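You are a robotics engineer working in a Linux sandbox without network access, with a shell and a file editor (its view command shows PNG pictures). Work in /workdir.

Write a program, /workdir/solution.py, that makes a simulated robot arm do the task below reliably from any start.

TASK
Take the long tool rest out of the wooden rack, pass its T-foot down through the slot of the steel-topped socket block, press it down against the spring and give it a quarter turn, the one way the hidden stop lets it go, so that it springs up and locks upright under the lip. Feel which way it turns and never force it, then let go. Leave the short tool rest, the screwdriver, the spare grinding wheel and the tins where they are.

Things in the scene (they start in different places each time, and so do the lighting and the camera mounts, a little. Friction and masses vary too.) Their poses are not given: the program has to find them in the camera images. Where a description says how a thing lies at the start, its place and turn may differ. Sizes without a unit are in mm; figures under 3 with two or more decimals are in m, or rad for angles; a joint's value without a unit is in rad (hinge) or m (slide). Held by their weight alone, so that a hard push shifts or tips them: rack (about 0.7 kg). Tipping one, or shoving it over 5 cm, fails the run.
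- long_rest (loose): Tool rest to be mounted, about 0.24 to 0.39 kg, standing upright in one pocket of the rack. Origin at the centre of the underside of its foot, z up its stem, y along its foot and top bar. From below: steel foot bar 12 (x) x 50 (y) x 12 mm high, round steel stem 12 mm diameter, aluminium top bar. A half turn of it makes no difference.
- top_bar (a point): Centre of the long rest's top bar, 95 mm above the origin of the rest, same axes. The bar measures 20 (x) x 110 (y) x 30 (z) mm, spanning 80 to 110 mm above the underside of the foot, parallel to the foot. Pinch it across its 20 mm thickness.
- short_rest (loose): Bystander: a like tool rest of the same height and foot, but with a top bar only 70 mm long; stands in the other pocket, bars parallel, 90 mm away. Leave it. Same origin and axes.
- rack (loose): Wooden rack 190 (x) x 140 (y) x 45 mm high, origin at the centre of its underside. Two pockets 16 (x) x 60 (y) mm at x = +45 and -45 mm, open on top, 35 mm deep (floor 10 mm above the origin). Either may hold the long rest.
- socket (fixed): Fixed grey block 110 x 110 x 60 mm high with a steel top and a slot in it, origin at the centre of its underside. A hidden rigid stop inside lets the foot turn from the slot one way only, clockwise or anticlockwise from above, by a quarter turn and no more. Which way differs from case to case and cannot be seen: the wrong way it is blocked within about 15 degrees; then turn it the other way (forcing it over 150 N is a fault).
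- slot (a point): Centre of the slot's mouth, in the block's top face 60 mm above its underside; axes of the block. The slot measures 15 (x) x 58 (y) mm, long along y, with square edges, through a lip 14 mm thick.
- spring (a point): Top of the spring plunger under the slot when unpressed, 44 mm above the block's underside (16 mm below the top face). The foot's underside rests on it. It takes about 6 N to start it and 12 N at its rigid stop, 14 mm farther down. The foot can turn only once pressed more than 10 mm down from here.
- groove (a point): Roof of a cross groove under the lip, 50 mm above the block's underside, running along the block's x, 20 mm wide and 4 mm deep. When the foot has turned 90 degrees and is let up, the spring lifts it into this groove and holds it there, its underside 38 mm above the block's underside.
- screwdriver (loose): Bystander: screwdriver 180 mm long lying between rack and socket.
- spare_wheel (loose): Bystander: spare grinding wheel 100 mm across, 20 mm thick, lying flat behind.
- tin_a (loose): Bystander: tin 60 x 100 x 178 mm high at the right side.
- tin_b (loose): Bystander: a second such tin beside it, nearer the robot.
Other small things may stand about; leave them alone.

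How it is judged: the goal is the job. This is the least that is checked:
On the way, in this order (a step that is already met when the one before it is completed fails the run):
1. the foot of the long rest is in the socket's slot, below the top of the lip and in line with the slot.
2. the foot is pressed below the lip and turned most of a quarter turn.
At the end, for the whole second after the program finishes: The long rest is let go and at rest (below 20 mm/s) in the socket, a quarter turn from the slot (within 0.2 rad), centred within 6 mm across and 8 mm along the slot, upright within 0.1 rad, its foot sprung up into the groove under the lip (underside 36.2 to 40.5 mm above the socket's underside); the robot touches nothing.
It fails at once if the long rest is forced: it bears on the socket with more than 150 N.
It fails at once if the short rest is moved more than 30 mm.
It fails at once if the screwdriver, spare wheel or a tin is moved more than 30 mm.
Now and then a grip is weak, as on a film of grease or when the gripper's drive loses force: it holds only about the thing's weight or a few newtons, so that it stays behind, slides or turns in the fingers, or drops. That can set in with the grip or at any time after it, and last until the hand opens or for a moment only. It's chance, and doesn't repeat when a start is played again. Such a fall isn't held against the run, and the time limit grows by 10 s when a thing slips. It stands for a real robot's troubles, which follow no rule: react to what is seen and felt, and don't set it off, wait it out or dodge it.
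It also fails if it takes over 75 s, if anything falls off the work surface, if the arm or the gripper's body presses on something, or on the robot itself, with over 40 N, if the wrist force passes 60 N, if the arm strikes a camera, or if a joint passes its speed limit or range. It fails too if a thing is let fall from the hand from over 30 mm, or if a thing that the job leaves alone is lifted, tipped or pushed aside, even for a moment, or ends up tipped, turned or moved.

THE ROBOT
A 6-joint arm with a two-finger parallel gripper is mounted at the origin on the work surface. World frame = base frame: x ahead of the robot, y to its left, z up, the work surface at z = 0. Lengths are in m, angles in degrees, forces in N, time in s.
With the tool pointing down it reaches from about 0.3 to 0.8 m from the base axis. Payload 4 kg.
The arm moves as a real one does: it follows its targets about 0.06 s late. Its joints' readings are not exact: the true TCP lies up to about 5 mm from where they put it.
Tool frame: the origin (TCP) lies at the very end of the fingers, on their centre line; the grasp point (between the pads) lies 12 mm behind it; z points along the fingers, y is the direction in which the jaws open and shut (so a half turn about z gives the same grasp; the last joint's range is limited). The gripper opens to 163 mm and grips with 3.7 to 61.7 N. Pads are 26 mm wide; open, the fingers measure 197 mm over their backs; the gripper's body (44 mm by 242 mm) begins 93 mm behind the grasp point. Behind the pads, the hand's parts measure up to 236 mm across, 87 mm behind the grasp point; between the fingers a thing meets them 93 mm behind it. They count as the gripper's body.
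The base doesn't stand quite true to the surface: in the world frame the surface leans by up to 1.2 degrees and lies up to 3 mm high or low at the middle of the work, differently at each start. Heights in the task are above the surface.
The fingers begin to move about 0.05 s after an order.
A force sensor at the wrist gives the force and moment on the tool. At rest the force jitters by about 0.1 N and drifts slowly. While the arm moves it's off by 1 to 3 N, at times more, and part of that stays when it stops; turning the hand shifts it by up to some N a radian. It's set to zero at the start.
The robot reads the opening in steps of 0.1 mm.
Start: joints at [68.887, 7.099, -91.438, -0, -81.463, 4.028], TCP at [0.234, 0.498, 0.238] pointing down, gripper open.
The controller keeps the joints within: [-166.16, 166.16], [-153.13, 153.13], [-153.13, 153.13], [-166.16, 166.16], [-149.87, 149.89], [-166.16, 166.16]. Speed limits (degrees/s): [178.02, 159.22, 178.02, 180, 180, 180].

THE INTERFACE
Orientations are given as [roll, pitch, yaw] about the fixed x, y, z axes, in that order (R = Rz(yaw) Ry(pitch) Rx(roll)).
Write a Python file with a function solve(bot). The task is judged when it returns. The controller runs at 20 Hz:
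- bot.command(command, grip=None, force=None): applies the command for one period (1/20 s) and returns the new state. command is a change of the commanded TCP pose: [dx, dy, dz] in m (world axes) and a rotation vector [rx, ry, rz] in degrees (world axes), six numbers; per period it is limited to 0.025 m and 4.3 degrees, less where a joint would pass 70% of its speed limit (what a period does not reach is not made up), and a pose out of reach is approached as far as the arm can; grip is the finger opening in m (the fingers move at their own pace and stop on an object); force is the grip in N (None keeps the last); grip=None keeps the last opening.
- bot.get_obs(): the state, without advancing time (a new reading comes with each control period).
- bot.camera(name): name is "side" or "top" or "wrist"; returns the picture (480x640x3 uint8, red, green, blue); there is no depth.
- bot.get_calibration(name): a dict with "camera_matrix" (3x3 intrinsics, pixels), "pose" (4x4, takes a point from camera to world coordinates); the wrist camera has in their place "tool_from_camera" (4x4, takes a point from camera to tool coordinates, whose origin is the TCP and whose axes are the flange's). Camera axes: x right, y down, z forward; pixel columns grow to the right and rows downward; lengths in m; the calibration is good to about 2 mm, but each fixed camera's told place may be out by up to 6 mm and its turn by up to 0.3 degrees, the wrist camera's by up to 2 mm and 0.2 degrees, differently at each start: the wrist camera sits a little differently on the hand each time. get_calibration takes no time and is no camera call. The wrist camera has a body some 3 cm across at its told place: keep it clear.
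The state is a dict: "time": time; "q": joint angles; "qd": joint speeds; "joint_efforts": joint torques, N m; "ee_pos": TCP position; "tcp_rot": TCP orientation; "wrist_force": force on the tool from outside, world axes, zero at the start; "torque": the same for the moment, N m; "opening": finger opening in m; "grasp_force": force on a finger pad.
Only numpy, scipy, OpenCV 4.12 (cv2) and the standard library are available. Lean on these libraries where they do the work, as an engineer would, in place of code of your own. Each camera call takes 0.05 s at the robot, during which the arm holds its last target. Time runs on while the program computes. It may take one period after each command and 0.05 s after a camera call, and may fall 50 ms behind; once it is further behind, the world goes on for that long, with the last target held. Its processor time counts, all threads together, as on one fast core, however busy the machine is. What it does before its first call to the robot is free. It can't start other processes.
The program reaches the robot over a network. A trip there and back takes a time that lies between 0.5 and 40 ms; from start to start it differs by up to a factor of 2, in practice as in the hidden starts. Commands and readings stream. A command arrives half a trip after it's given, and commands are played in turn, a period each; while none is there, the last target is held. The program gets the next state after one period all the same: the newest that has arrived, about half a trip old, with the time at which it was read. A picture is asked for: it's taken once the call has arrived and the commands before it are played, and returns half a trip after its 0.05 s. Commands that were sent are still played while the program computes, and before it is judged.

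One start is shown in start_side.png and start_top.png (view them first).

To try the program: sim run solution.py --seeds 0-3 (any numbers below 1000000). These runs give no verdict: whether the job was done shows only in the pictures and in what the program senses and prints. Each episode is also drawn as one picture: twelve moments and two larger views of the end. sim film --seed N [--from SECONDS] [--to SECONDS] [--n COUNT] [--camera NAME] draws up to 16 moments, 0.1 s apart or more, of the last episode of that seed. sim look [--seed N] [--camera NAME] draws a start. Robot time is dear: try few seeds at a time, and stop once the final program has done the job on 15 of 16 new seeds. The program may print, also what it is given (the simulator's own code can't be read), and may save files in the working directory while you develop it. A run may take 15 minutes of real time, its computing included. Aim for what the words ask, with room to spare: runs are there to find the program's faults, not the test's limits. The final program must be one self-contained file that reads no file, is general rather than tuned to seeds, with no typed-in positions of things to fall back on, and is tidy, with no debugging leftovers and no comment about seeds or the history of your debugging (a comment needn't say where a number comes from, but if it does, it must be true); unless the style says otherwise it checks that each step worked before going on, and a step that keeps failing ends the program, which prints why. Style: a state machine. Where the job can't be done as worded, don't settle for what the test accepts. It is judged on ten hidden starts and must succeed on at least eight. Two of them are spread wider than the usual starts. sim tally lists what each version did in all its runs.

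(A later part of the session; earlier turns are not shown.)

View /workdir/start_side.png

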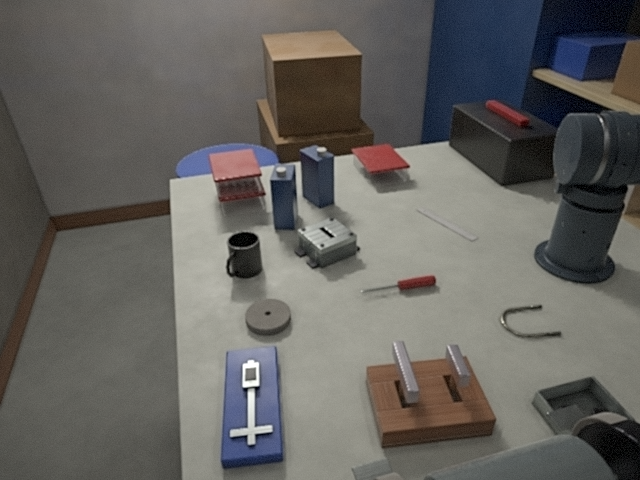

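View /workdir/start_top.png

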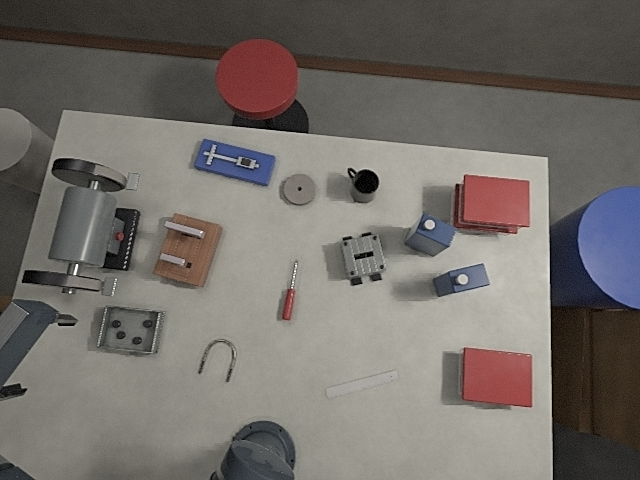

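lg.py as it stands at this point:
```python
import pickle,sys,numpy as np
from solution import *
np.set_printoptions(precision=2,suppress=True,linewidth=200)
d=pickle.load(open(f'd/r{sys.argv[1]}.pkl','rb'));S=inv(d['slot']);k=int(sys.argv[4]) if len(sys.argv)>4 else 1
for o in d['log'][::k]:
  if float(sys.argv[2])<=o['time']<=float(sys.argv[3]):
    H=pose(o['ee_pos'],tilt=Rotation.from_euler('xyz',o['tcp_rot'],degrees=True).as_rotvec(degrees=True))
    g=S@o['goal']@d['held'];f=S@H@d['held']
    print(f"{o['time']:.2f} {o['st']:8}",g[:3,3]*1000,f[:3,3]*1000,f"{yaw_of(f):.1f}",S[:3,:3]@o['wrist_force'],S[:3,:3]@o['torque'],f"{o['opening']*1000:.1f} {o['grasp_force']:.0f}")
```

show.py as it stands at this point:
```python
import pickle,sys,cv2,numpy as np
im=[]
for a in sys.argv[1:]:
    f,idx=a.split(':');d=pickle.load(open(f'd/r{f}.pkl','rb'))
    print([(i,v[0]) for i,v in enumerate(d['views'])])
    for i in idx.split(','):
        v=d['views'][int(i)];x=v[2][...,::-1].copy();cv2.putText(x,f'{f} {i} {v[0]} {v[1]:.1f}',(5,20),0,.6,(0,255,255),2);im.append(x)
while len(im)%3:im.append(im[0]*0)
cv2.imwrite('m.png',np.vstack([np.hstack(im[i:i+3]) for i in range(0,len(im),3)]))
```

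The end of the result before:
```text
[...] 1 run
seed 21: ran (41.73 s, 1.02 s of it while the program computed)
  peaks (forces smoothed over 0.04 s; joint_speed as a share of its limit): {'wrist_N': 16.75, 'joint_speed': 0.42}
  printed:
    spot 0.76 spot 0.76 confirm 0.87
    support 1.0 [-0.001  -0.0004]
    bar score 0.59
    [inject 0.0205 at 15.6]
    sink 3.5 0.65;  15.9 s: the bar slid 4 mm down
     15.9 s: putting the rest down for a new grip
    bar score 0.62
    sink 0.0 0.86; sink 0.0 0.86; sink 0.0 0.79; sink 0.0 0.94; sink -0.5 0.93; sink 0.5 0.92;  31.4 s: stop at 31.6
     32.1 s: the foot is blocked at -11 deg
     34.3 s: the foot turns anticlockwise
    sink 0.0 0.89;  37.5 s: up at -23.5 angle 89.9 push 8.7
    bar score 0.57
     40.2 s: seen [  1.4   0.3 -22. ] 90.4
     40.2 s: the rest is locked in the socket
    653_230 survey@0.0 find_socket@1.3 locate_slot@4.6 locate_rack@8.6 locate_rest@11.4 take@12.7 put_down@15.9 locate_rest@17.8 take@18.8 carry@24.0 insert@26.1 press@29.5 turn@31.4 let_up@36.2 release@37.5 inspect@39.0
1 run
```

```bash
cd /workdir; python3 lg.py 503_69 49.5 55 3; echo; python3 lg.py 454_-242 48.5 57 3;  python3 - <<'E'
import pickle
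for f in ('486_-55','454_-242','511_-176'):
    d=pickle.load(open(f'd/r{f}.pkl','rb'))
    print(f,[(round(o['time'],1),round(o['grasp_force'],1)) for o in d['log'] if abs(o['opening']-.02)<.0008 and o['grasp_force']<45])
E
python3 show.py 454_-242:2,3,7,8,9,10,19,20,21 486_-55:14,15,20 
```

View /workdir/m.png

```text
49.59 regrip   [ -1.22   0.07 -13.44] [ -1.23   0.25 -10.67] 51.5 [ 1.49 -1.52  1.02] [0.01 0.07 0.04] 90.0 0
49.74 regrip   [ -1.22   0.07 -28.72] [ -1.31   0.19 -26.54] 51.5 [ 1.52 -0.31 -0.46] [0.02 0.06 0.05] 90.0 0
49.89 regrip   [ -1.22   0.07 -35.69] [ -1.94  -0.04 -35.66] 51.5 [ 0.86 -0.35  0.13] [0.01 0.06 0.04] 90.0 0
50.04 regrip   [ -1.22   0.07 -36.3 ] [ -1.4    0.12 -36.23] 51.5 [ 1.02 -0.56  0.36] [0.02 0.05 0.04] 90.0 0
50.19 regrip   [ -1.22   0.07 -36.3 ] [ -1.4    0.13 -36.23] 51.5 [ 1.36 -0.58  0.46] [0.01 0.06 0.04] 87.8 0
50.34 regrip   [ -1.22   0.07 -36.3 ] [ -1.39   0.12 -36.23] 51.5 [ 1.15 -0.48  0.06] [0.01 0.06 0.04] 62.2 0
50.49 regrip   [ -1.22   0.07 -36.3 ] [ -1.38   0.14 -36.18] 51.5 [ 0.88 -0.6   0.08] [0.01 0.06 0.04] 32.9 0
50.64 regrip   [ -1.22   0.07 -36.3 ] [ -1.27   0.19 -36.01] 51.5 [ 1.7  -0.67 -5.64] [ 0.06 -0.02  0.05] 19.8 49
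50.79 regrip   [ -1.22   0.07 -36.3 ] [ -1.27   0.19 -36.01] 51.5 [ 1.63 -0.64 -5.38] [ 0.06 -0.02  0.04] 19.8 49
51.01 regrip   [ -1.06   0.07 -36.26] [ -1.28   0.18 -35.99] 51.5 [ 2.12 -0.88 -9.61] [ 0.04 -0.09  0.05] 19.8 49
51.16 regrip   [ -0.25   0.07 -36.06] [ -1.28   0.18 -35.99] 51.5 [ 1.98 -0.89 -9.44] [ 0.04 -0.09  0.05] 19.8 49
51.31 press    [  0.09   0.05 -36.82] [ -1.15   0.23 -36.  ] 51.5 [-1.03 -0.83 -8.69] [-0.02  0.46  0.03] 19.8 49
51.46 press    [  0.53  -0.03 -39.22] [  1.36   0.98 -36.15] 51.5 [ 0.08 -1.61  7.36] [-0.18  0.56  0.03] 19.8 50
51.61 press    [  0.01  -0.39 -40.42] [  2.13   1.19 -36.77] 51.6 [-3.04 -2.38  8.02] [-0.57  1.22  0.03] 19.8 50
51.76 press    [ -0.98  -0.89 -41.62] [  2.22   1.22 -37.22] 51.6 [-3.76 -2.22  8.8 ] [-0.61  1.37  0.03] 19.8 50
51.91 press    [ -2.01  -1.41 -42.82] [  1.87   1.09 -39.06] 51.6 [-0.86 -0.85  8.2 ] [-0.06  0.65  0.03] 19.8 50
52.06 press    [ -2.89  -1.87 -44.02] [  1.66   1.02 -40.06] 51.6 [ 0.07 -0.09  8.8 ] [0.26 0.36 0.04] 19.8 49
52.21 press    [ -0.09   0.07 -39.15] [  1.77   1.06 -39.37] 51.6 [-0.74  0.23  7.19] [0.06 0.56 0.04] 19.8 49
52.36 press    [ -0.09   0.07 -39.15] [  2.38   1.31 -36.16] 51.6 [-5.21 -1.33  4.47] [-0.3   1.73  0.04] 19.8 50
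52.63 turn     [ -0.1    0.06 -35.16] [  1.28   1.25 -35.96] 55.1 [  1.82  -1.69 -16.87] [ 0.05 -0.01 -0.05] 19.8 50
52.78 turn     [ -0.1    0.05 -35.16] [  1.08   1.31 -35.95] 61.7 [  0.72  -0.06 -15.74] [ 0.13  0.07 -0.04] 19.8 50
52.93 turn     [ -0.11   0.04 -35.16] [  1.1    1.34 -35.92] 68.5 [  1.02   0.21 -11.72] [ 0.17  0.05 -0.03] 19.8 50
53.08 turn     [ -0.11   0.03 -35.16] [  1.15   1.43 -35.85] 75.3 [-1.11  1.2  -6.73] [ 0.3   0.12 -0.02] 19.8 49
53.23 turn     [ -0.11   0.02 -35.16] [  1.2    1.47 -35.8 ] 81.1 [ 0.19  1.76 -2.9 ] [ 0.34  0.14 -0.  ] 19.8 50
53.38 turn     [ -0.11   0.01 -35.16] [  1.28   1.49 -35.66] 84.0 [ 0.24  1.   -1.72] [0.28 0.2  0.01] 19.8 49
53.53 turn     [ -0.11   0.01 -35.16] [  1.74   1.62 -34.95] 86.7 [-1.15 -0.51  5.58] [-0.07  0.61  0.03] 19.8 49
53.68 turn     [ -0.12   0.   -35.16] [  1.88   1.68 -34.36] 89.3 [-1.87 -0.21  6.5 ] [-0.1   0.81  0.04] 19.8 49
53.83 turn     [ -0.12  -0.   -35.16] [  1.88   1.68 -34.35] 90.0 [-1.7  -0.12  6.6 ] [-0.12  0.8   0.03] 19.8 49
54.05 let_up   [ -0.12  -0.   -35.16] [  1.89   1.67 -34.35] 90.1 [-1.81 -0.2   6.62] [-0.12  0.8   0.03] 19.8 49
54.20 let_up   [ -0.12  -0.   -33.66] [  1.79   1.66 -33.43] 90.1 [-1.37 -0.51  5.6 ] [-0.13  0.6   0.03] 19.8 49
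54.35 let_up   [ -0.12  -0.   -32.16] [  1.52   1.6  -32.04] 90.1 [ 0.13 -1.06 -6.4 ] [-0.27  0.33  0.04] 19.8 49
54.50 let_up   [ -0.12  -0.   -29.16] [  1.05   1.47 -31.92] 90.1 [ 12.68  -0.66 -41.96] [-0.07 -2.3   0.05] 19.8 49
54.72 release  [ -0.12  -0.   -29.16] [  0.99   1.53 -31.89] 90.1 [ 14.95  -1.51 -51.57] [-0.36 -2.75  0.05] 19.8 49
54.87 release  [ -0.12  -0.   -29.16] [  0.59   1.47 -28.66] 90.1 [ 2.48 -0.13  0.21] [0.01 0.01 0.05] 38.1 0

48.64 insert   [-0.32 -0.36 11.32] [ 1.59 -0.75 13.88] -0.0 [ 1.61 -4.24 -2.96] [-0.03 -0.03  0.07] 20.0 49
48.79 insert   [-0.97 -0.05  8.92] [-0.19  0.09 10.6 ] -0.0 [ 1.72 -4.01 -2.99] [-0.01  0.01  0.06] 20.0 49
48.94 insert   [-0.93 -0.07  6.52] [-0.61  0.31  8.09] -0.0 [ 1.49 -4.19 -2.44] [-0.02 -0.    0.06] 20.0 49
49.09 insert   [-0.67 -0.21  4.12] [-0.21  0.14  5.57] -0.0 [ 1.28 -3.73 -3.17] [-0.02 -0.01  0.07] 20.0 49
49.24 insert   [-0.56 -0.28  1.72] [-0.26  0.18  2.94] 0.0 [ 1.86 -3.88 -2.92] [-0.02 -0.01  0.06] 20.0 49
49.39 insert   [-0.45 -0.35 -0.68] [-0.17  0.15  0.59] 0.0 [ 2.22 -3.82 -2.82] [-0.02 -0.01  0.07] 20.0 49
49.54 insert   [-0.37 -0.42 -3.08] [-0.07 -0.35 -0.97] 0.0 [-0.19 -0.7  19.82] [0.74 0.4  0.1 ] 20.0 49
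49.77 insert   [-0.37 -0.42 -3.08] [-0.01 -0.4  -0.97] 0.0 [-0.55 -0.28 20.78] [0.81 0.54 0.11] 20.0 49
49.92 insert   [-0.35 -0.4  -2.  ] [-0.01 -0.4  -0.98] 0.0 [-0.58 -0.39 20.4 ] [0.8  0.54 0.1 ] 20.0 49
50.08 insert   [-0.27 -0.3   2.59] [-0.9   0.02 -0.78] 0.0 [ 2.48 -3.79 -3.22] [-0.03 -0.05  0.06] 20.0 49
50.23 insert   [-0.17 -0.19  8.27] [-2.81  0.86  3.75] 0.0 [ 1.3  -3.97 -3.57] [-0.02 -0.    0.06] 20.0 49
50.38 insert   [-0.07 -0.08 13.87] [-0.47 -0.28 12.65] 0.0 [ 2.25 -4.   -2.3 ] [-0.02 -0.02  0.07] 20.0 49
50.52 insert   [-0.01 -0.01 17.35] [ 0.12 -0.59 17.97] -0.0 [ 1.46 -4.29 -2.83] [-0.02 -0.    0.07] 20.0 49
50.67 insert   [ 0.05  0.   17.72] [-0.07 -0.5  18.69] -0.1 [ 1.99 -3.76 -2.78] [-0.02 -0.01  0.07] 20.0 49
50.83 insert   [ 1.27  0.   17.72] [ 0.59 -0.81 19.37] -0.1 [ 1.58 -3.85 -3.15] [-0.04  0.01  0.08] 20.0 49
50.98 insert   [ 2.    0.   17.72] [ 2.45 -0.91 19.83] -0.1 [ 1.69 -3.83 -2.8 ] [-0.03 -0.03  0.07] 20.0 49
51.21 insert   [ 2.    0.   17.72] [ 2.42 -0.21 19.04] -0.0 [ 1.89 -3.99 -2.53] [-0.01  0.01  0.07] 20.0 49
51.36 insert   [ 1.8   0.1  15.32] [ 2.38 -0.03 18.46] 0.0 [ 1.71 -3.65 -2.5 ] [-0.    0.03  0.07] 20.0 49
51.51 insert   [ 1.55  0.15 12.92] [ 2.79 -0.19 15.73] 0.0 [ 1.69 -3.69 -2.85] [-0.02 -0.02  0.06] 20.0 49
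51.66 insert   [ 1.23  0.22 10.52] [ 1.42  0.46 12.11] 0.0 [ 1.65 -4.66 -2.82] [-0.01  0.    0.07] 20.0 49
51.81 insert   [1.46 0.03 8.12] [1.67 0.37 9.69] 0.0 [ 1.74 -3.45 -2.5 ] [-0.02 -0.02  0.07] 20.0 49
51.96 insert   [ 1.61 -0.14  5.72] [2.   0.23 7.13] 0.0 [ 2.02 -4.04 -2.95] [-0.01 -0.02  0.06] 20.0 49
52.11 insert   [ 1.62 -0.25  3.32] [1.92 0.28 4.59] 0.0 [ 1.55 -3.74 -2.14] [-0.02 -0.01  0.07] 20.0 49
52.26 insert   [ 1.65 -0.37  0.92] [2.04 0.25 2.26] 0.0 [ 1.43 -4.34 -2.21] [-0.01 -0.01  0.07] 20.0 49
52.41 insert   [ 1.63 -0.49 -1.48] [ 2.11  0.23 -0.16] 0.1 [ 1.88 -3.9  -2.73] [-0.02 -0.01  0.06] 20.0 49
52.56 insert   [ 1.6  -0.56 -3.08] [ 2.35  0.09 -0.86] 0.1 [-1.46 -2.27 21.42] [0.32 0.84 0.07] 20.0 49
52.78 insert   [ 1.6  -0.55 -3.01] [ 2.34  0.09 -0.87] 0.1 [-1.71 -2.48 21.51] [0.32 0.85 0.07] 20.0 49
52.93 insert   [ 1.64 -0.5  -0.81] [ 2.35  0.1  -0.86] 0.1 [-1.59 -2.43 21.26] [0.32 0.85 0.07] 20.0 49
53.08 insert   [ 1.74 -0.35  4.48] [ 0.06  1.2  -0.2 ] 0.1 [ 1.49 -4.2  -3.75] [-0.03  0.02  0.07] 20.0 49
53.23 insert   [ 1.85 -0.2  10.16] [0.41 1.19 6.7 ] 0.1 [ 0.79 -3.85 -3.18] [-0.03 -0.03  0.07] 20.0 49
53.38 insert   [ 1.96 -0.06 15.45] [ 2.25  0.3  14.94] 0.0 [ 1.75 -3.75 -2.99] [-0.02 -0.02  0.06] 20.0 49
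53.53 insert   [ 2.   -0.   17.65] [ 2.51  0.16 18.55] 0.0 [ 1.71 -3.78 -3.07] [-0.03 -0.01  0.06] 20.0 49
53.68 insert   [ 1.44  0.   17.72] [ 2.32  0.24 18.68] 0.0 [ 1.7  -3.58 -3.19] [-0.02 -0.01  0.06] 20.0 49
53.83 insert   [-1.44  0.   17.72] [ 1.91 -0.02 20.21] 0.0 [ 2.49 -3.63 -2.64] [-0.03 -0.04  0.06] 20.0 49
53.98 insert   [-2.    0.   17.72] [-0.88  0.32 19.74] 0.0 [ 1.94 -3.94 -2.96] [-0.01  0.01  0.07] 20.0 49
54.22 insert   [-2.13 -0.04 16.92] [-1.32  0.19 19.47] 0.0 [ 1.73 -4.24 -2.91] [-0.03 -0.02  0.07] 20.0 49
54.37 insert   [-2.38 -0.14 14.52] [-2.35  0.33 17.23] -0.0 [ 1.68 -4.11 -2.95] [-0.02 -0.01  0.06] 20.0 49
54.52 insert   [-2.22 -0.29 12.12] [-2.36  0.19 13.87] -0.0 [ 2.2  -4.12 -3.12] [-0.02 -0.01  0.06] 20.0 49
54.67 insert   [-2.07 -0.38  9.72] [-2.04  0.03 11.05] -0.0 [ 1.96 -3.62 -2.67] [-0.03 -0.02  0.07] 20.0 49
54.82 insert   [-2.05 -0.39  7.32] [-1.91 -0.03  8.63] -0.0 [ 1.23 -3.64 -2.69] [-0.02 -0.01  0.06] 20.0 49
54.97 insert   [-2.09 -0.38  4.92] [-1.9  -0.03  6.24] 0.0 [ 1.91 -4.02 -2.36] [-0.02 -0.01  0.07] 20.0 49
55.12 insert   [-2.13 -0.37  2.52] [-1.92 -0.02  3.82] 0.0 [ 1.93 -3.56 -2.42] [-0.02 -0.    0.07] 20.0 49
55.27 insert   [-2.17 -0.36  0.12] [-1.95 -0.01  1.4 ] 0.0 [ 1.85 -3.99 -2.27] [-0.02 -0.01  0.07] 20.0 49
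55.42 insert   [-2.19 -0.35 -2.28] [-1.97 -0.01 -1.01] 0.0 [ 1.45 -3.93 -3.13] [-0.02 -0.01  0.07] 20.0 49
55.57 insert   [-2.2  -0.35 -4.68] [-1.98 -0.   -3.41] -0.0 [ 2.17 -3.89 -2.76] [-0.03 -0.01  0.07] 20.0 49
55.72 insert   [-2.21 -0.35 -7.08] [-1.99  0.   -5.81] 0.0 [ 1.32 -4.17 -2.45] [-0.02 -0.    0.07] 20.0 49
55.87 insert   [-2.22 -0.35 -9.48] [-1.98  0.01 -8.2 ] 0.0 [ 2.03 -4.01 -3.03] [-0.02 -0.02  0.06] 20.0 49
56.02 insert   [ -2.22  -0.35 -11.88] [ -1.99   0.   -10.61] -0.0 [ 2.1  -3.84 -3.25] [-0.02 -0.01  0.06] 20.0 49
56.17 insert   [ -2.23  -0.36 -14.28] [ -2.     0.   -13.01] -0.0 [ 1.83 -3.97 -2.42] [-0.02 -0.    0.06] 20.0 49
56.32 insert   [ -2.23  -0.36 -15.08] [ -2.31   0.16 -14.69] -0.0 [ 1.84 -3.81 -3.05] [-0.02  0.    0.07] 20.0 49
56.55 press    [ -2.14  -0.4  -16.68] [ -1.56  -0.19 -14.9 ] 0.0 [ 1.82 -4.28 -2.66] [-0.03 -0.    0.06] 20.0 49
56.70 press    [ -2.27  -0.34 -19.08] [ -1.52  -0.2  -17.28] 0.0 [ 1.34 -3.8   3.98] [0.01 0.08 0.06] 20.0 49
56.85 press    [ -2.49  -0.25 -21.48] [ -1.5   -0.2  -19.44] 0.0 [ 1.5  -3.75  5.06] [-0.03  0.06  0.06] 20.0 49
57.00 press    [ -2.71  -0.17 -23.88] [ -1.64  -0.12 -22.02] 0.0 [ 2.72 -3.77  5.56] [-0.14 -0.19  0.06] 20.0 49
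486_-55 [(31.0, 29.0), (42.4, 34.4), (42.4, 25.0)]
454_-242 [(17.0, 3.7), (17.1, 0.0), (17.4, 0.0)]
511_-176 [(16.6, 38.4), (16.6, 34.0), (16.7, 33.6), (16.7, 33.5), (18.4, 0.0), (37.7, 0.0), (40.7, 3.7), (40.8, 3.7), (40.8, 3.7), (40.9, 3.7), (40.9, 3.7), (41.0, 3.7), (41.0, 3.7), (41.1, 3.7), (41.1, 3.7), (41.2, 3.7), (41.2, 3.7), (41.3, 3.7), (41.3, 3.7), (41.4, 3.7), (41.4, 3.7), (41.5, 3.7), (41.5, 3.7), (41.6, 3.7), (41.6, 3.7), (41.7, 3.7), (41.7, 3.7), (41.8, 3.7), (41.8, 3.7), (41.9, 3.7), (41.9, 3.7), (42.0, 3.7), (42.0, 3.7), (42.1, 3.7), (42.1, 3.7), (42.2, 3.7), (42.2, 3.7), (42.3, 3.7), (42.3, 3.7), (42.4, 3.7), (42.4, 3.7), (42.5, 3.7), (42.5, 3.7), (42.6, 3.7), (42.6, 3.7), (42.7, 3.7), (42.7, 3.7), (42.8, 3.7), (42.8, 3.7), (42.9, 3.7), (42.9, 3.7), (43.0, 3.7), (43.0, 3.7), (43.1, 3.7), (43.1, 3.7), (43.2, 3.7), (43.2, 3.7), (43.3, 3.7), (43.3, 3.7), (43.4, 3.7), (43.4, 3.7), (43.5, 3.7), (43.5, 3.7), (43.6, 3.7), (43.6, 3.7), (43.7, 3.7), (43.7, 3.7), (43.8, 3.7), (43.9, 3.7), (43.9, 3.7), (44.0, 3.7), (44.0, 3.7), (44.1, 3.7), (44.1, 3.7), (44.2, 3.7), (44.2, 3.7), (44.3, 3.7), (44.3, 3.7), (44.4, 3.7), (44.4, 3.7), (44.5, 3.7), (44.5, 3.7), (44.6, 3.7), (44.6, 3.7), (44.7, 3.7), (44.7, 3.7), (44.8, 3.7), (44.8, 3.7), (44.9, 3.7), (44.9, 3.7), (45.0, 3.7), (45.0, 3.7), (45.2, 0.0)]
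[(0, 'survey'), (1, 'find_socket'), (2, 'locate_slot'), (3, 'locate_slot'), (4, 'locate_rack'), (5, 'locate_rest'), (6, 'take'), (7, 'take'), (8, 'take'), (9, 'locate_rest'), (10, 'take'), (11, 'take'), (12, 'locate_rest'), (13, 'take'), (14, 'take'), (15, 'take'), (16, 'carry'), (17, 'insert'), (18, 'insert'), (19, 'locate_rest'), (20, 'take'), (21, 'take'), (22, 'insert'), (23, 'insert'), (24, 'insert'), (25, 'insert'), (26, 'insert'), (27, 'insert'), (28, 'press'), (29, 'turn'), (30, 'let_up'), (31, 'inspect')]
[(0, 'survey'), (1, 'find_socket'), (2, 'locate_slot'), (3, 'locate_slot'), (4, 'locate_rack'), (5, 'locate_rest'), (6, 'take'), (7, 'take'), (8, 'take'), (9, 'carry'), (10, 'insert'), (11, 'insert'), (12, 'locate_rest'), (13, 'take'), (14, 'take'), (15, 'insert'), (16, 'locate_rest'), (17, 'take'), (18, 'take'), (19, 'insert'), (20, 'insert'), (21, 'insert'), (22, 'locate_rest'), (23, 'take'), (24, 'take'), (25, 'insert'), (26, 'insert'), (27, 'press'), (28, 'turn'), (29, 'let_up'), (30, 'inspect')]
```

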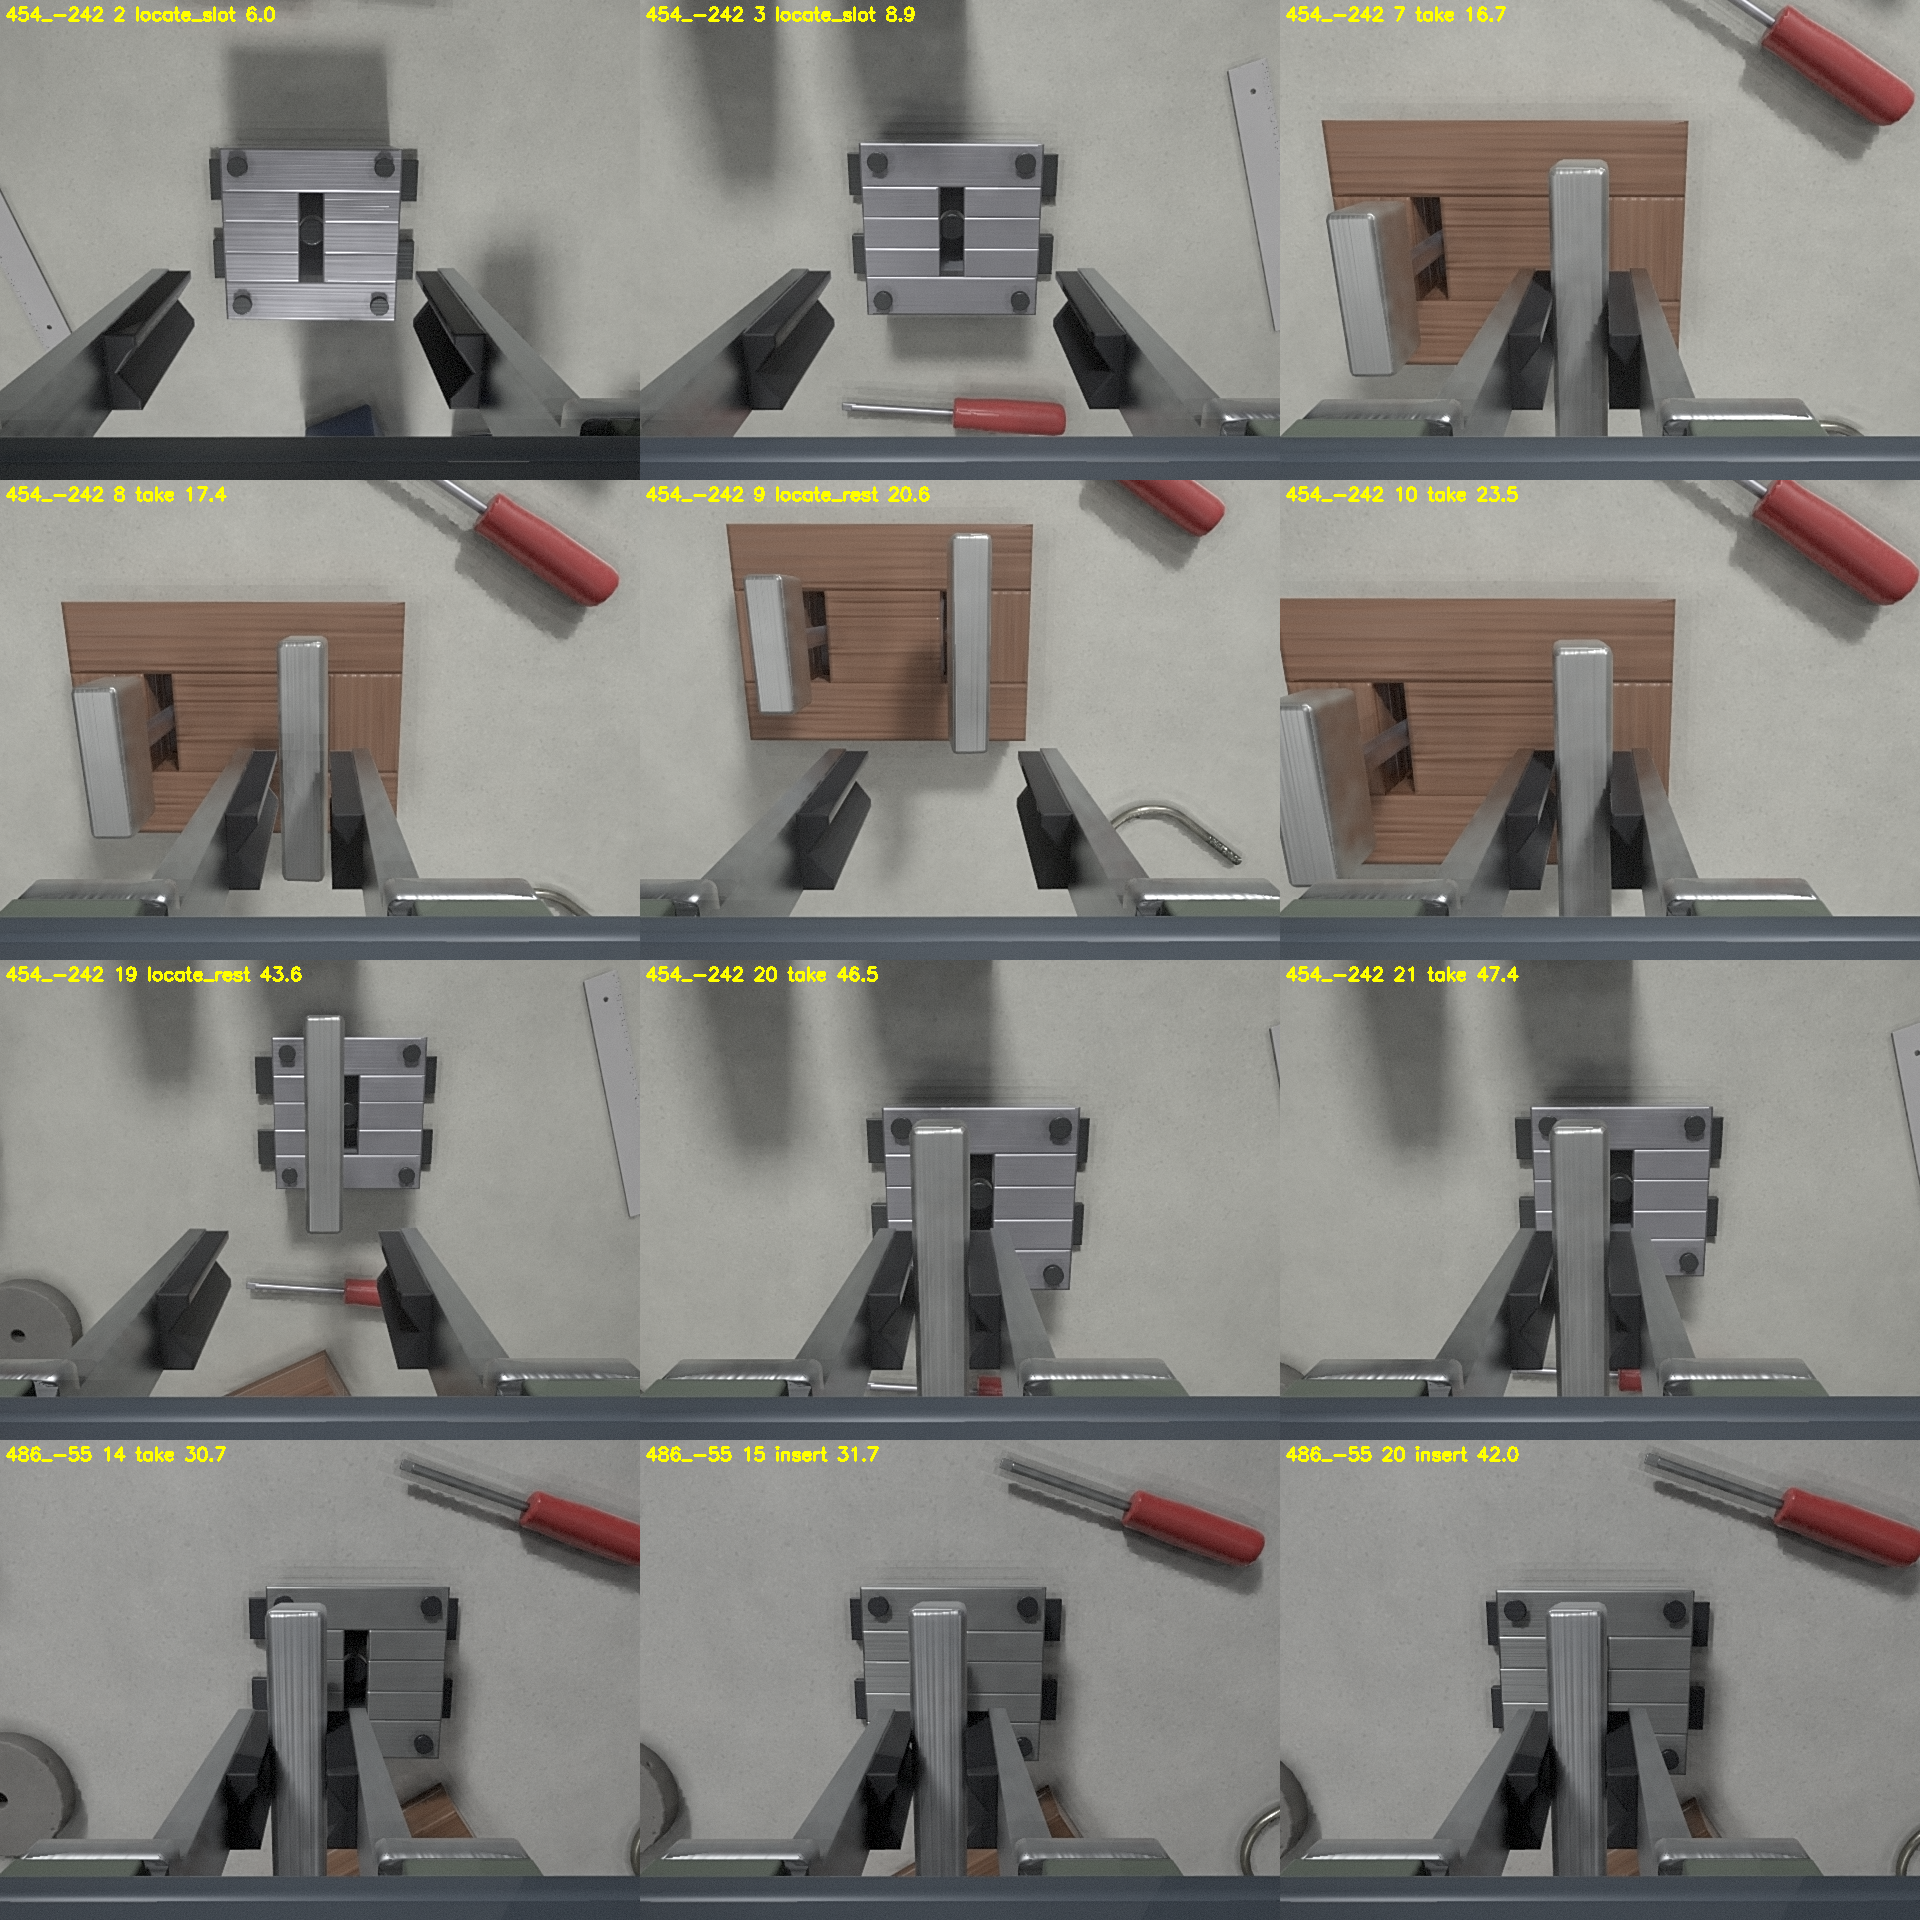

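```bash
cd /workdir; python3 lg.py 454_-242 15.5 35 10; python3 lg.py 454_-242 37.5 47.5 3; sim film --seed 20 --from 41.2 --to 44.2 --n 16 --camera wrist
```

```text
15.61 take     [ 33.88 316.14 -52.54] [ 33.79 316.77 -52.21] 27.3 [ 2.38 -3.   -2.5 ] [-0.01 -0.02  0.07] 19.8 50
16.19 take     [ 33.88 316.14 -42.54] [ 31.78 315.98 -46.3 ] 27.2 [ 2.33 -2.7  -4.45] [-0.02  0.03  0.07] 19.8 50
16.77 take     [ 33.88 316.14 -32.54] [ 35.05 316.47 -30.59] 27.2 [ 2.5  -2.85 -2.72] [-0.02 -0.01  0.07] 19.8 50
17.27 take     [ 33.88 316.14 -18.08] [ 36.36 316.52 -14.81] 27.2 [ 2.15 -2.95  0.08] [-0.02 -0.    0.07] 21.5 0
17.85 put_down [ 33.74 316.39 -24.29] [ 33.79 316.05 -22.89] 27.2 [ 2.72 -3.15 -0.53] [-0.02 -0.01  0.07] 0.5 0
18.35 put_down [ 33.73 316.45 -23.75] [ 34.07 316.2  -24.03] 27.2 [ 2.46 -2.9   0.16] [-0.03 -0.01  0.07] 54.7 0
18.85 put_down [ 33.73 316.45 -15.95] [ 31.   316.   -20.11] 27.3 [ 1.6  -3.32 -0.45] [-0.02 -0.01  0.07] 60.0 0
19.35 put_down [ 33.73 316.45  52.15] [ 35.51 317.03  53.1 ] 27.2 [ 1.45 -3.01  1.95] [-0.01 -0.02  0.07] 60.0 0
19.85 locate_rest [ 29.45 324.76  50.22] [ 32.11 322.9   54.07] 27.1 [ 3.41 -3.12  0.88] [-0.05 -0.05  0.07] 60.0 0
20.35 locate_rest [ 13.31 356.09  27.5 ] [ 13.05 357.21  28.24] 27.3 [ 2.67 -2.99  0.34] [-0.   -0.02  0.08] 60.0 0
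21.15 take     [ 14.9  349.07  27.46] [ 14.31 352.8   28.19] 27.4 [ 2.49 -2.33  0.59] [ 0.03 -0.01  0.07] 60.0 0
21.65 take     [ 23.63 310.96  27.46] [ 23.66 310.57  28.33] 27.1 [ 2.28 -3.17 -0.52] [-0.04 -0.02  0.07] 60.0 0
22.15 take     [ 23.65 310.87  -1.11] [ 24.91 311.17   3.83] 27.2 [ 2.51 -1.95  1.44] [-0.02 -0.01  0.08] 60.0 0
22.65 take     [ 23.65 310.87 -50.68] [ 22.87 311.21 -49.74] 27.3 [ 2.8  -2.56 -0.56] [-0.01 -0.02  0.07] 60.0 0
23.15 take     [ 23.65 310.87 -52.54] [ 23.36 311.31 -52.46] 27.3 [ 2.89 -3.19 -0.11] [-0.02 -0.02  0.07] 33.9 0
23.73 take     [ 23.65 310.87 -50.83] [ 23.94 311.42 -51.42] 27.3 [ 3.96 -2.04 -3.77] [ 0.21 -0.51  0.07] 21.1 47
24.23 take     [ 23.65 310.87 -32.54] [ 24.75 311.24 -30.45] 27.2 [ 2.75 -3.21 -3.01] [-0.02 -0.    0.07] 20.5 48
24.81 put_down [ 23.53 311.11 -37.51] [ 24.2  311.2  -36.12] 27.2 [ 1.91 -3.03 -3.13] [-0.02 -0.    0.08] 20.5 48
25.31 put_down [ 23.53 311.11 -45.01] [ 23.79 311.25 -43.72] 27.2 [ 3.09 -3.2  -3.07] [ 0.03 -0.1   0.07] 20.5 48
25.81 put_down [ 23.53 311.11 -55.01] [ 25.51 311.78 -52.17] 27.2 [ 3.75  0.61 26.13] [ 0.86 -0.39  0.1 ] 20.2 49
26.31 put_down [ 23.56 311.09 -51.99] [ 23.31 311.28 -52.26] 27.2 [ 2.52 -3.22  0.22] [-0.02 -0.02  0.07] 59.9 0
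26.81 put_down [ 23.56 311.09 -16.33] [ 22.49 310.59 -21.68] 27.2 [ 2.76 -4.38 -0.09] [-0.02 -0.03  0.07] 60.0 0
27.31 locate_rest [ 23.56 311.09  28.01] [ 24.22 310.71  29.34] 27.2 [ 2.43 -3.43  0.13] [-0.02 -0.01  0.07] 60.0 0
27.81 locate_rest [  8.27 340.76  27.6 ] [  9.96 338.66  28.59] 27.3 [ 3.18 -2.69 -0.27] [ 0.   -0.01  0.07] 60.0 0
28.54 take     [  3.05 350.88  27.46] [  3.41 352.01  28.75] 27.3 [ 2.76 -3.01  0.18] [-0.02 -0.02  0.07] 60.0 0
29.04 take     [ 26.6  325.02  27.46] [ 23.7  327.16  27.81] 27.2 [ 2.74 -3.16 -0.14] [-0.04 -0.05  0.08] 60.0 0
29.54 take     [ 34.64 316.19  23.31] [ 36.94 316.22  27.33] 27.2 [ 2.81 -2.94 -0.01] [-0.02 -0.02  0.07] 60.0 0
30.04 take     [ 34.64 316.19 -29.68] [ 34.64 316.67 -26.01] 27.2 [ 2.11 -2.95  0.52] [-0.02 -0.02  0.07] 60.0 0
30.54 take     [ 34.64 316.19 -52.54] [ 34.22 317.01 -52.54] 27.3 [ 2.31 -3.01 -0.1 ] [-0.02 -0.02  0.07] 60.0 0
31.04 take     [ 34.64 316.19 -52.54] [ 34.41 317.06 -52.18] 27.3 [ 1.86 -3.3  -2.91] [-0.07  0.11  0.07] 20.2 48
31.62 take     [ 34.64 316.19 -36.25] [ 34.19 316.6  -37.95] 27.2 [ 2.22 -2.16 -2.3 ] [-0.02 -0.02  0.07] 20.2 48
32.20 take     [ 34.64 316.19 -30.56] [ 34.76 316.48 -30.69] 27.2 [ 2.29 -3.38 -2.96] [-0.01 -0.02  0.07] 20.2 48
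32.70 take     [ 34.64 316.19  46.6 ] [ 35.37 315.49  41.99] 27.1 [ 1.09 -1.77 -2.13] [-0.01 -0.02  0.08] 20.2 48
33.20 take     [ 34.64 316.19  96.06] [ 35.47 314.79  97.21] 27.1 [ 2.42 -2.82 -2.68] [-0.01 -0.01  0.06] 20.2 48
33.78 carry    [ 34.15 311.78  96.04] [ 35.31 315.47  97.29] 27.2 [ 2.77 -2.86 -2.38] [ 0.1  -0.03  0.08] 20.2 48
34.28 carry    [ 22.04 201.28  95.66] [ 23.6  211.28  97.34] 18.2 [ 3.66 -2.16 -2.83] [-0.01 -0.02  0.07] 20.2 48
34.78 carry    [ 6.36 58.24 95.16] [ 4.23 68.55 95.96] 5.8 [ 3.31 -3.98 -3.04] [-0.05 -0.02  0.07] 20.2 48
37.54 insert   [-0.47 -0.1   4.36] [-0.19  0.32  5.59] -0.0 [ 1.56 -3.75 -2.68] [-0.02 -0.02  0.06] 20.2 48
37.69 insert   [-0.39 -0.15  1.96] [-0.15  0.3   3.22] -0.0 [ 2.39 -3.64 -2.73] [-0.02 -0.02  0.06] 20.2 48
37.84 insert   [-0.33 -0.19 -0.44] [-0.05  0.25  0.84] -0.0 [ 1.89 -3.67 -3.21] [-0.03 -0.02  0.07] 20.2 48
37.99 insert   [-0.3  -0.21 -2.84] [-0.04  0.24 -1.59] -0.0 [ 1.94 -3.74 -2.31] [-0.02 -0.02  0.07] 20.2 48
38.14 insert   [-0.29 -0.21 -4.44] [ 0.57 -0.04 -2.04] -0.0 [ 0.3  -1.15 19.28] [0.57 0.62 0.  ] 20.3 49
38.38 insert   [-0.29 -0.21 -4.38] [ 0.59 -0.06 -2.03] -0.0 [ 0.28 -0.95 19.21] [0.58 0.65 0.01] 20.3 49
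38.52 insert   [-0.26 -0.17 -2.21] [ 0.58 -0.05 -2.04] -0.0 [ 0.14 -1.14 19.15] [0.59 0.64 0.01] 20.3 49
38.67 insert   [-0.2  -0.07  3.02] [-1.76  1.02 -1.4 ] -0.0 [ 2.14 -3.66 -3.06] [-0.02 -0.02  0.07] 20.2 48
38.83 insert   [-0.12  0.04  8.62] [-2.01  1.11  4.93] -0.0 [ 1.84 -4.17 -2.53] [-0.02 -0.03  0.07] 20.2 48
38.98 insert   [-0.05  0.14 14.15] [-0.11  0.16 13.32] -0.0 [ 1.68 -3.48 -3.26] [-0.02 -0.03  0.07] 20.2 48
39.12 insert   [-0.    0.21 17.59] [ 0.2   0.   18.14] -0.0 [ 1.33 -3.89 -2.35] [-0.02 -0.01  0.08] 20.2 48
39.27 put_down [ 0.11  0.22 17.96] [ 0.07  0.05 18.88] -0.1 [ 1.44 -4.15 -2.55] [-0.03 -0.02  0.07] 20.2 48
39.42 put_down [ 4.02  0.22 18.08] [ 2.25 -0.41 20.17] -0.1 [ 1.49 -4.25 -2.66] [-0.02  0.05  0.06] 20.2 48
39.58 put_down [15.05  0.22 18.41] [12.91 -0.32 20.82] -0.1 [ 1.5  -4.33 -2.76] [-0.02  0.    0.06] 20.2 48
39.73 put_down [24.14  0.22 18.69] [24.11  0.29 19.14] 0.0 [ 1.86 -3.59 -2.71] [-0.02 -0.09  0.06] 20.2 48
39.88 put_down [26.    0.22 18.74] [26.45  0.87 18.39] 0.0 [ 1.84 -3.76 -2.48] [-0.02 -0.03  0.06] 20.2 48
40.02 put_down [26.    0.22 17.97] [26.61  0.8  18.9 ] 0.0 [ 1.54 -4.09 -3.02] [-0.01 -0.02  0.06] 20.2 48
40.17 put_down [26.    0.22 15.27] [27.09  0.6  18.41] 0.0 [ 2.47 -4.04 -2.67] [-0.03 -0.03  0.07] 20.2 48
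40.33 put_down [26.    0.22 12.3 ] [27.    0.66 15.68] 0.0 [ 2.07 -4.03 -2.58] [-0.02 -0.01  0.07] 20.2 48
40.48 put_down [26.    0.22  9.33] [26.77  0.78 11.96] 0.0 [ 1.67 -4.08 -2.59] [-0.02 -0.01  0.07] 20.2 48
40.62 put_down [26.    0.22  6.35] [26.39  0.75  8.05] 0.0 [ 1.7  -4.09 -2.63] [-0.02 -0.02  0.07] 20.2 48
40.77 put_down [26.    0.22  3.38] [26.34  0.79  4.86] 0.0 [ 1.62 -3.52 -2.2 ] [-0.01 -0.01  0.06] 20.2 48
40.92 put_down [26.    0.22  0.41] [26.38  0.81  1.88] 0.0 [ 1.49 -3.93 -3.11] [-0.02 -0.02  0.07] 20.2 48
41.08 put_down [26.    0.22 -2.57] [26.36  0.82 -1.15] 0.0 [ 1.68 -3.73 -2.78] [-0.03 -0.01  0.07] 20.2 48
41.23 put_down [26.02  0.19 -1.55] [26.68  0.35 -1.57] 0.0 [-0.32 -0.28 22.39] [0.82 0.5  0.03] 20.2 48
41.38 put_down [26.02  0.19 -1.55] [26.51  0.42 -1.78] 0.0 [ 1.84 -3.67  0.59] [-0.04 -0.04  0.06] 37.0 0
41.52 put_down [26.02  0.19 -1.55] [26.32  0.5  -1.83] 0.0 [ 1.58 -3.57 -0.05] [-0.02 -0.01  0.07] 58.2 0
41.67 put_down [26.02  0.19 -1.55] [25.85  0.71 -1.83] 0.0 [ 1.85 -3.75 -0.27] [-0.03 -0.02  0.07] 59.9 0
41.83 put_down [26.02  0.19 -0.98] [25.41  0.9  -1.82] 0.0 [ 1.73 -3.91  0.01] [-0.03 -0.02  0.06] 60.0 0
41.98 put_down [26.02  0.19  6.26] [23.83  1.56  2.  ] 0.0 [ 2.45 -3.77 -0.72] [-0.02 -0.    0.07] 60.0 0
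42.12 put_down [26.02  0.19 25.69] [24.82  1.   20.33] 0.0 [ 1.73 -3.42 -0.12] [-0.02 -0.02  0.07] 60.0 0
42.27 put_down [26.02  0.19 51.22] [26.46  0.08 47.9 ] -0.0 [ 1.19 -2.93 -1.53] [-0.03 -0.01  0.07] 60.0 0
42.42 put_down [26.02  0.19 70.65] [27.44 -0.5  70.87] -0.0 [ 2.69 -3.33  1.52] [-0.02 -0.02  0.06] 60.0 0
42.58 put_down [26.02  0.19 77.88] [27.03 -0.37 79.54] -0.0 [ 1.69 -3.59  0.68] [-0.02 -0.02  0.07] 60.0 0
42.73 locate_rest [26.02  0.28 78.45] [26.24 -0.02 79.76] -0.0 [ 1.78 -3.58  0.2 ] [-0.02 -0.01  0.06] 60.0 0
42.88 locate_rest [26.02  3.86 78.54] [26.51  0.59 79.97] -0.1 [ 2.14 -4.53  0.7 ] [-0.07 -0.02  0.06] 60.0 0
43.02 locate_rest [26.02 16.62 78.83] [26.42 11.54 79.89] -0.2 [ 3.15 -5.07  0.06] [-0.06 -0.02  0.07] 60.0 0
43.17 locate_rest [26.01 33.13 79.22] [25.91 30.15 80.27] -0.0 [ 2.05 -3.45  0.41] [-0.01 -0.01  0.07] 60.0 0
43.33 locate_rest [26.   42.79 79.44] [26.41 42.81 81.19] 0.1 [ 0.67 -3.95  0.34] [ 0.02 -0.01  0.07] 60.0 0
43.48 locate_rest [26.   44.37 79.48] [26.55 45.21 81.03] 0.1 [ 1.9  -3.95  0.13] [-0.02 -0.02  0.07] 60.0 0
43.85 take     [26.   44.37 79.48] [26.51 45.22 80.88] 0.1 [ 1.9  -4.02 -0.07] [-0.03 -0.01  0.07] 60.0 0
44.00 take     [25.91 43.87 79.48] [26.37 45.26 80.42] 0.1 [ 1.66 -3.64  0.29] [-0.01 -0.02  0.07] 60.0 0
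44.15 take     [24.75 37.4  79.48] [24.27 41.43 79.07] 0.1 [ 1.58 -3.58 -0.35] [ 0.02 -0.02  0.07] 60.0 0
44.30 take     [22.   22.07 79.48] [21.61 27.09 78.88] 0.1 [ 1.45 -3.24 -0.47] [-0.01 -0.02  0.07] 60.0 0
44.45 take     [19.25  6.74 79.48] [19.67  8.93 79.81] -0.1 [ 3.13 -4.63  0.6 ] [-0.06 -0.01  0.07] 60.0 0
44.60 take     [18.09  0.27 79.48] [18.21  0.08 79.63] -0.2 [ 1.84 -4.11  0.38] [-0.06 -0.01  0.07] 60.0 0
44.75 take     [18.   -0.23 79.37] [17.91 -0.43 79.68] -0.1 [ 1.66 -3.42  0.17] [-0.02 -0.01  0.06] 60.0 0
44.90 take     [18.   -0.23 75.33] [18.45 -0.66 79.57] -0.1 [ 1.54 -3.97  0.36] [-0.02  0.01  0.07] 60.0 0
45.05 take     [18.   -0.23 62.23] [20.04 -1.31 69.63] -0.1 [ 0.84 -4.23  0.65] [-0.02 -0.01  0.07] 60.0 0
45.20 take     [18.   -0.23 45.19] [17.64 -0.11 49.33] -0.1 [ 3.25 -4.1  -0.16] [-0.02 -0.    0.06] 60.0 0
45.35 take     [18.   -0.23 28.05] [17.58  0.02 31.58] -0.0 [ 1.28 -3.57 -0.22] [-0.03 -0.01  0.06] 60.0 0
45.50 take     [18.   -0.23 11.52] [17.98 -0.04 15.17] -0.0 [ 3.21 -3.53 -0.15] [-0.02 -0.01  0.06] 60.0 0
45.65 take     [18.   -0.23  1.35] [17.23  0.38  2.31] -0.0 [ 1.75 -3.22 -1.15] [-0.03 -0.01  0.07] 60.0 0
45.80 take     [18.   -0.23 -0.52] [17.64  0.22 -0.46] -0.0 [ 2.12 -3.53  0.34] [-0.03 -0.03  0.06] 60.0 0
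45.95 take     [18.   -0.23 -0.52] [17.72  0.26 -0.47] -0.0 [ 2.05 -4.05 -0.03] [-0.03 -0.02  0.07] 60.0 0
46.10 take     [18.   -0.23 -0.52] [17.82  0.45 -0.47] 0.0 [ 2.04 -3.71  0.11] [-0.03 -0.02  0.06] 43.3 0
46.25 take     [18.   -0.23 -0.52] [17.97  0.41 -0.47] 0.0 [ 0.86 -3.16 -0.07] [0.01 0.15 0.06] 20.0 49
46.40 take     [18.   -0.23 -0.52] [17.97  0.43 -0.46] 0.0 [ 1.54 -3.63 -1.98] [-0.03  0.04  0.06] 20.0 49
46.63 take     [18.   -0.23 -0.42] [18.11  0.36 -0.11] -0.0 [ 1.95 -3.64 -2.63] [-0.02 -0.01  0.07] 20.0 49
46.78 take     [18.   -0.23  3.19] [17.93  0.44  1.01] -0.0 [ 2.   -3.68 -3.5 ] [-0.03 -0.03  0.06] 20.0 49
46.93 take     [18.   -0.23 12.91] [17.03  0.78  9.87] -0.0 [ 0.32 -4.   -3.09] [-0.01  0.    0.06] 20.0 49
47.08 take     [18.   -0.23 18.91] [19.53 -0.41 20.51] -0.0 [ 1.56 -4.47 -1.84] [-0.03 -0.02  0.06] 20.0 49
47.23 take     [18.   -0.23 19.48] [19.19 -0.26 21.62] -0.0 [ 1.79 -4.04 -2.85] [-0.01  0.    0.07] 20.0 49
picture: /workdir/pics/part_2_20.png
```

View /workdir/pics/part_2_20.png

```bash
cd /workdir; python3 - <<'E'
import pickle,glob
for f in sorted(glob.glob('d/r*.pkl')):
    d=pickle.load(open(f,'rb'));L=d['log'];out=[]
    for v in d['views']:
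        if v[0] in('take','regrip'):
            o=min(L,key=lambda o:abs(o['time']-v[1]));out.append(round(o['opening']*1000,2))
    print(f,out)
E
```

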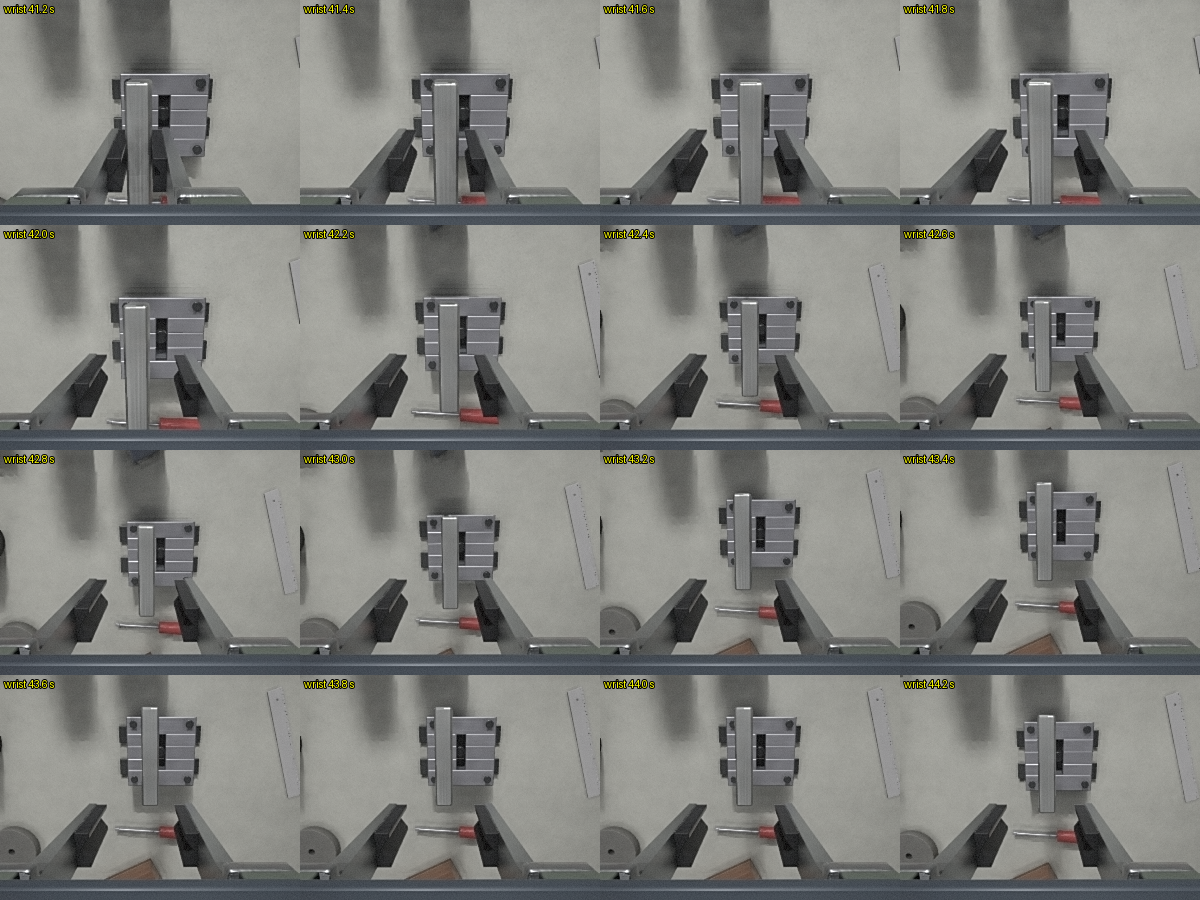

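```text
d/r400_-166.pkl [19.84, 19.84, 19.84]
d/r432_-161.pkl [19.84, 19.84, 19.84]
d/r435_132.pkl [19.84, 19.84, 19.84]
d/r437_-242.pkl [19.84, 19.84, 19.84]
d/r454_-242.pkl [19.84, 19.84, 21.45, 21.2, 20.46, 20.21, 20.21, 20.21, 19.96, 19.96]
d/r461_-325.pkl [19.84, 19.84, 19.84]
d/r465_-332.pkl [19.84, 19.84, 19.84]
d/r476_109.pkl [19.84, 19.84, 19.84]
d/r486_-55.pkl [19.84, 19.84, 19.84, 19.84, 19.84, 19.84, 19.84, 19.84, 19.84]
d/r503_69.pkl [19.84, 19.84, 19.84, 19.84, 19.84, 19.84, 19.84]
d/r504_-209.pkl [19.84, 19.84, 19.84]
d/r511_-176.pkl [19.84, 19.84, 19.84, 19.84, 19.84]
d/r533_242.pkl [19.84, 19.84, 19.84]
d/r556_-153.pkl [19.84, 19.84, 19.84]
d/r563_195.pkl [19.84, 19.84, 19.84]
d/r565_-205.pkl [19.84, 19.84, 19.84]
d/r580_313.pkl [19.72, 19.72, 19.72]
d/r594_-221.pkl [19.84, 19.84, 19.84, 19.84, 19.84]
d/r615_115.pkl [19.84, 19.84, 19.84]
d/r640_192.pkl [19.84, 19.84, 19.84, 19.84, 19.84]
d/r649_199.pkl [19.84, 19.84, 19.84]
d/r653_230.pkl [19.84, 20.46, 19.84, 19.84, 19.84]
```

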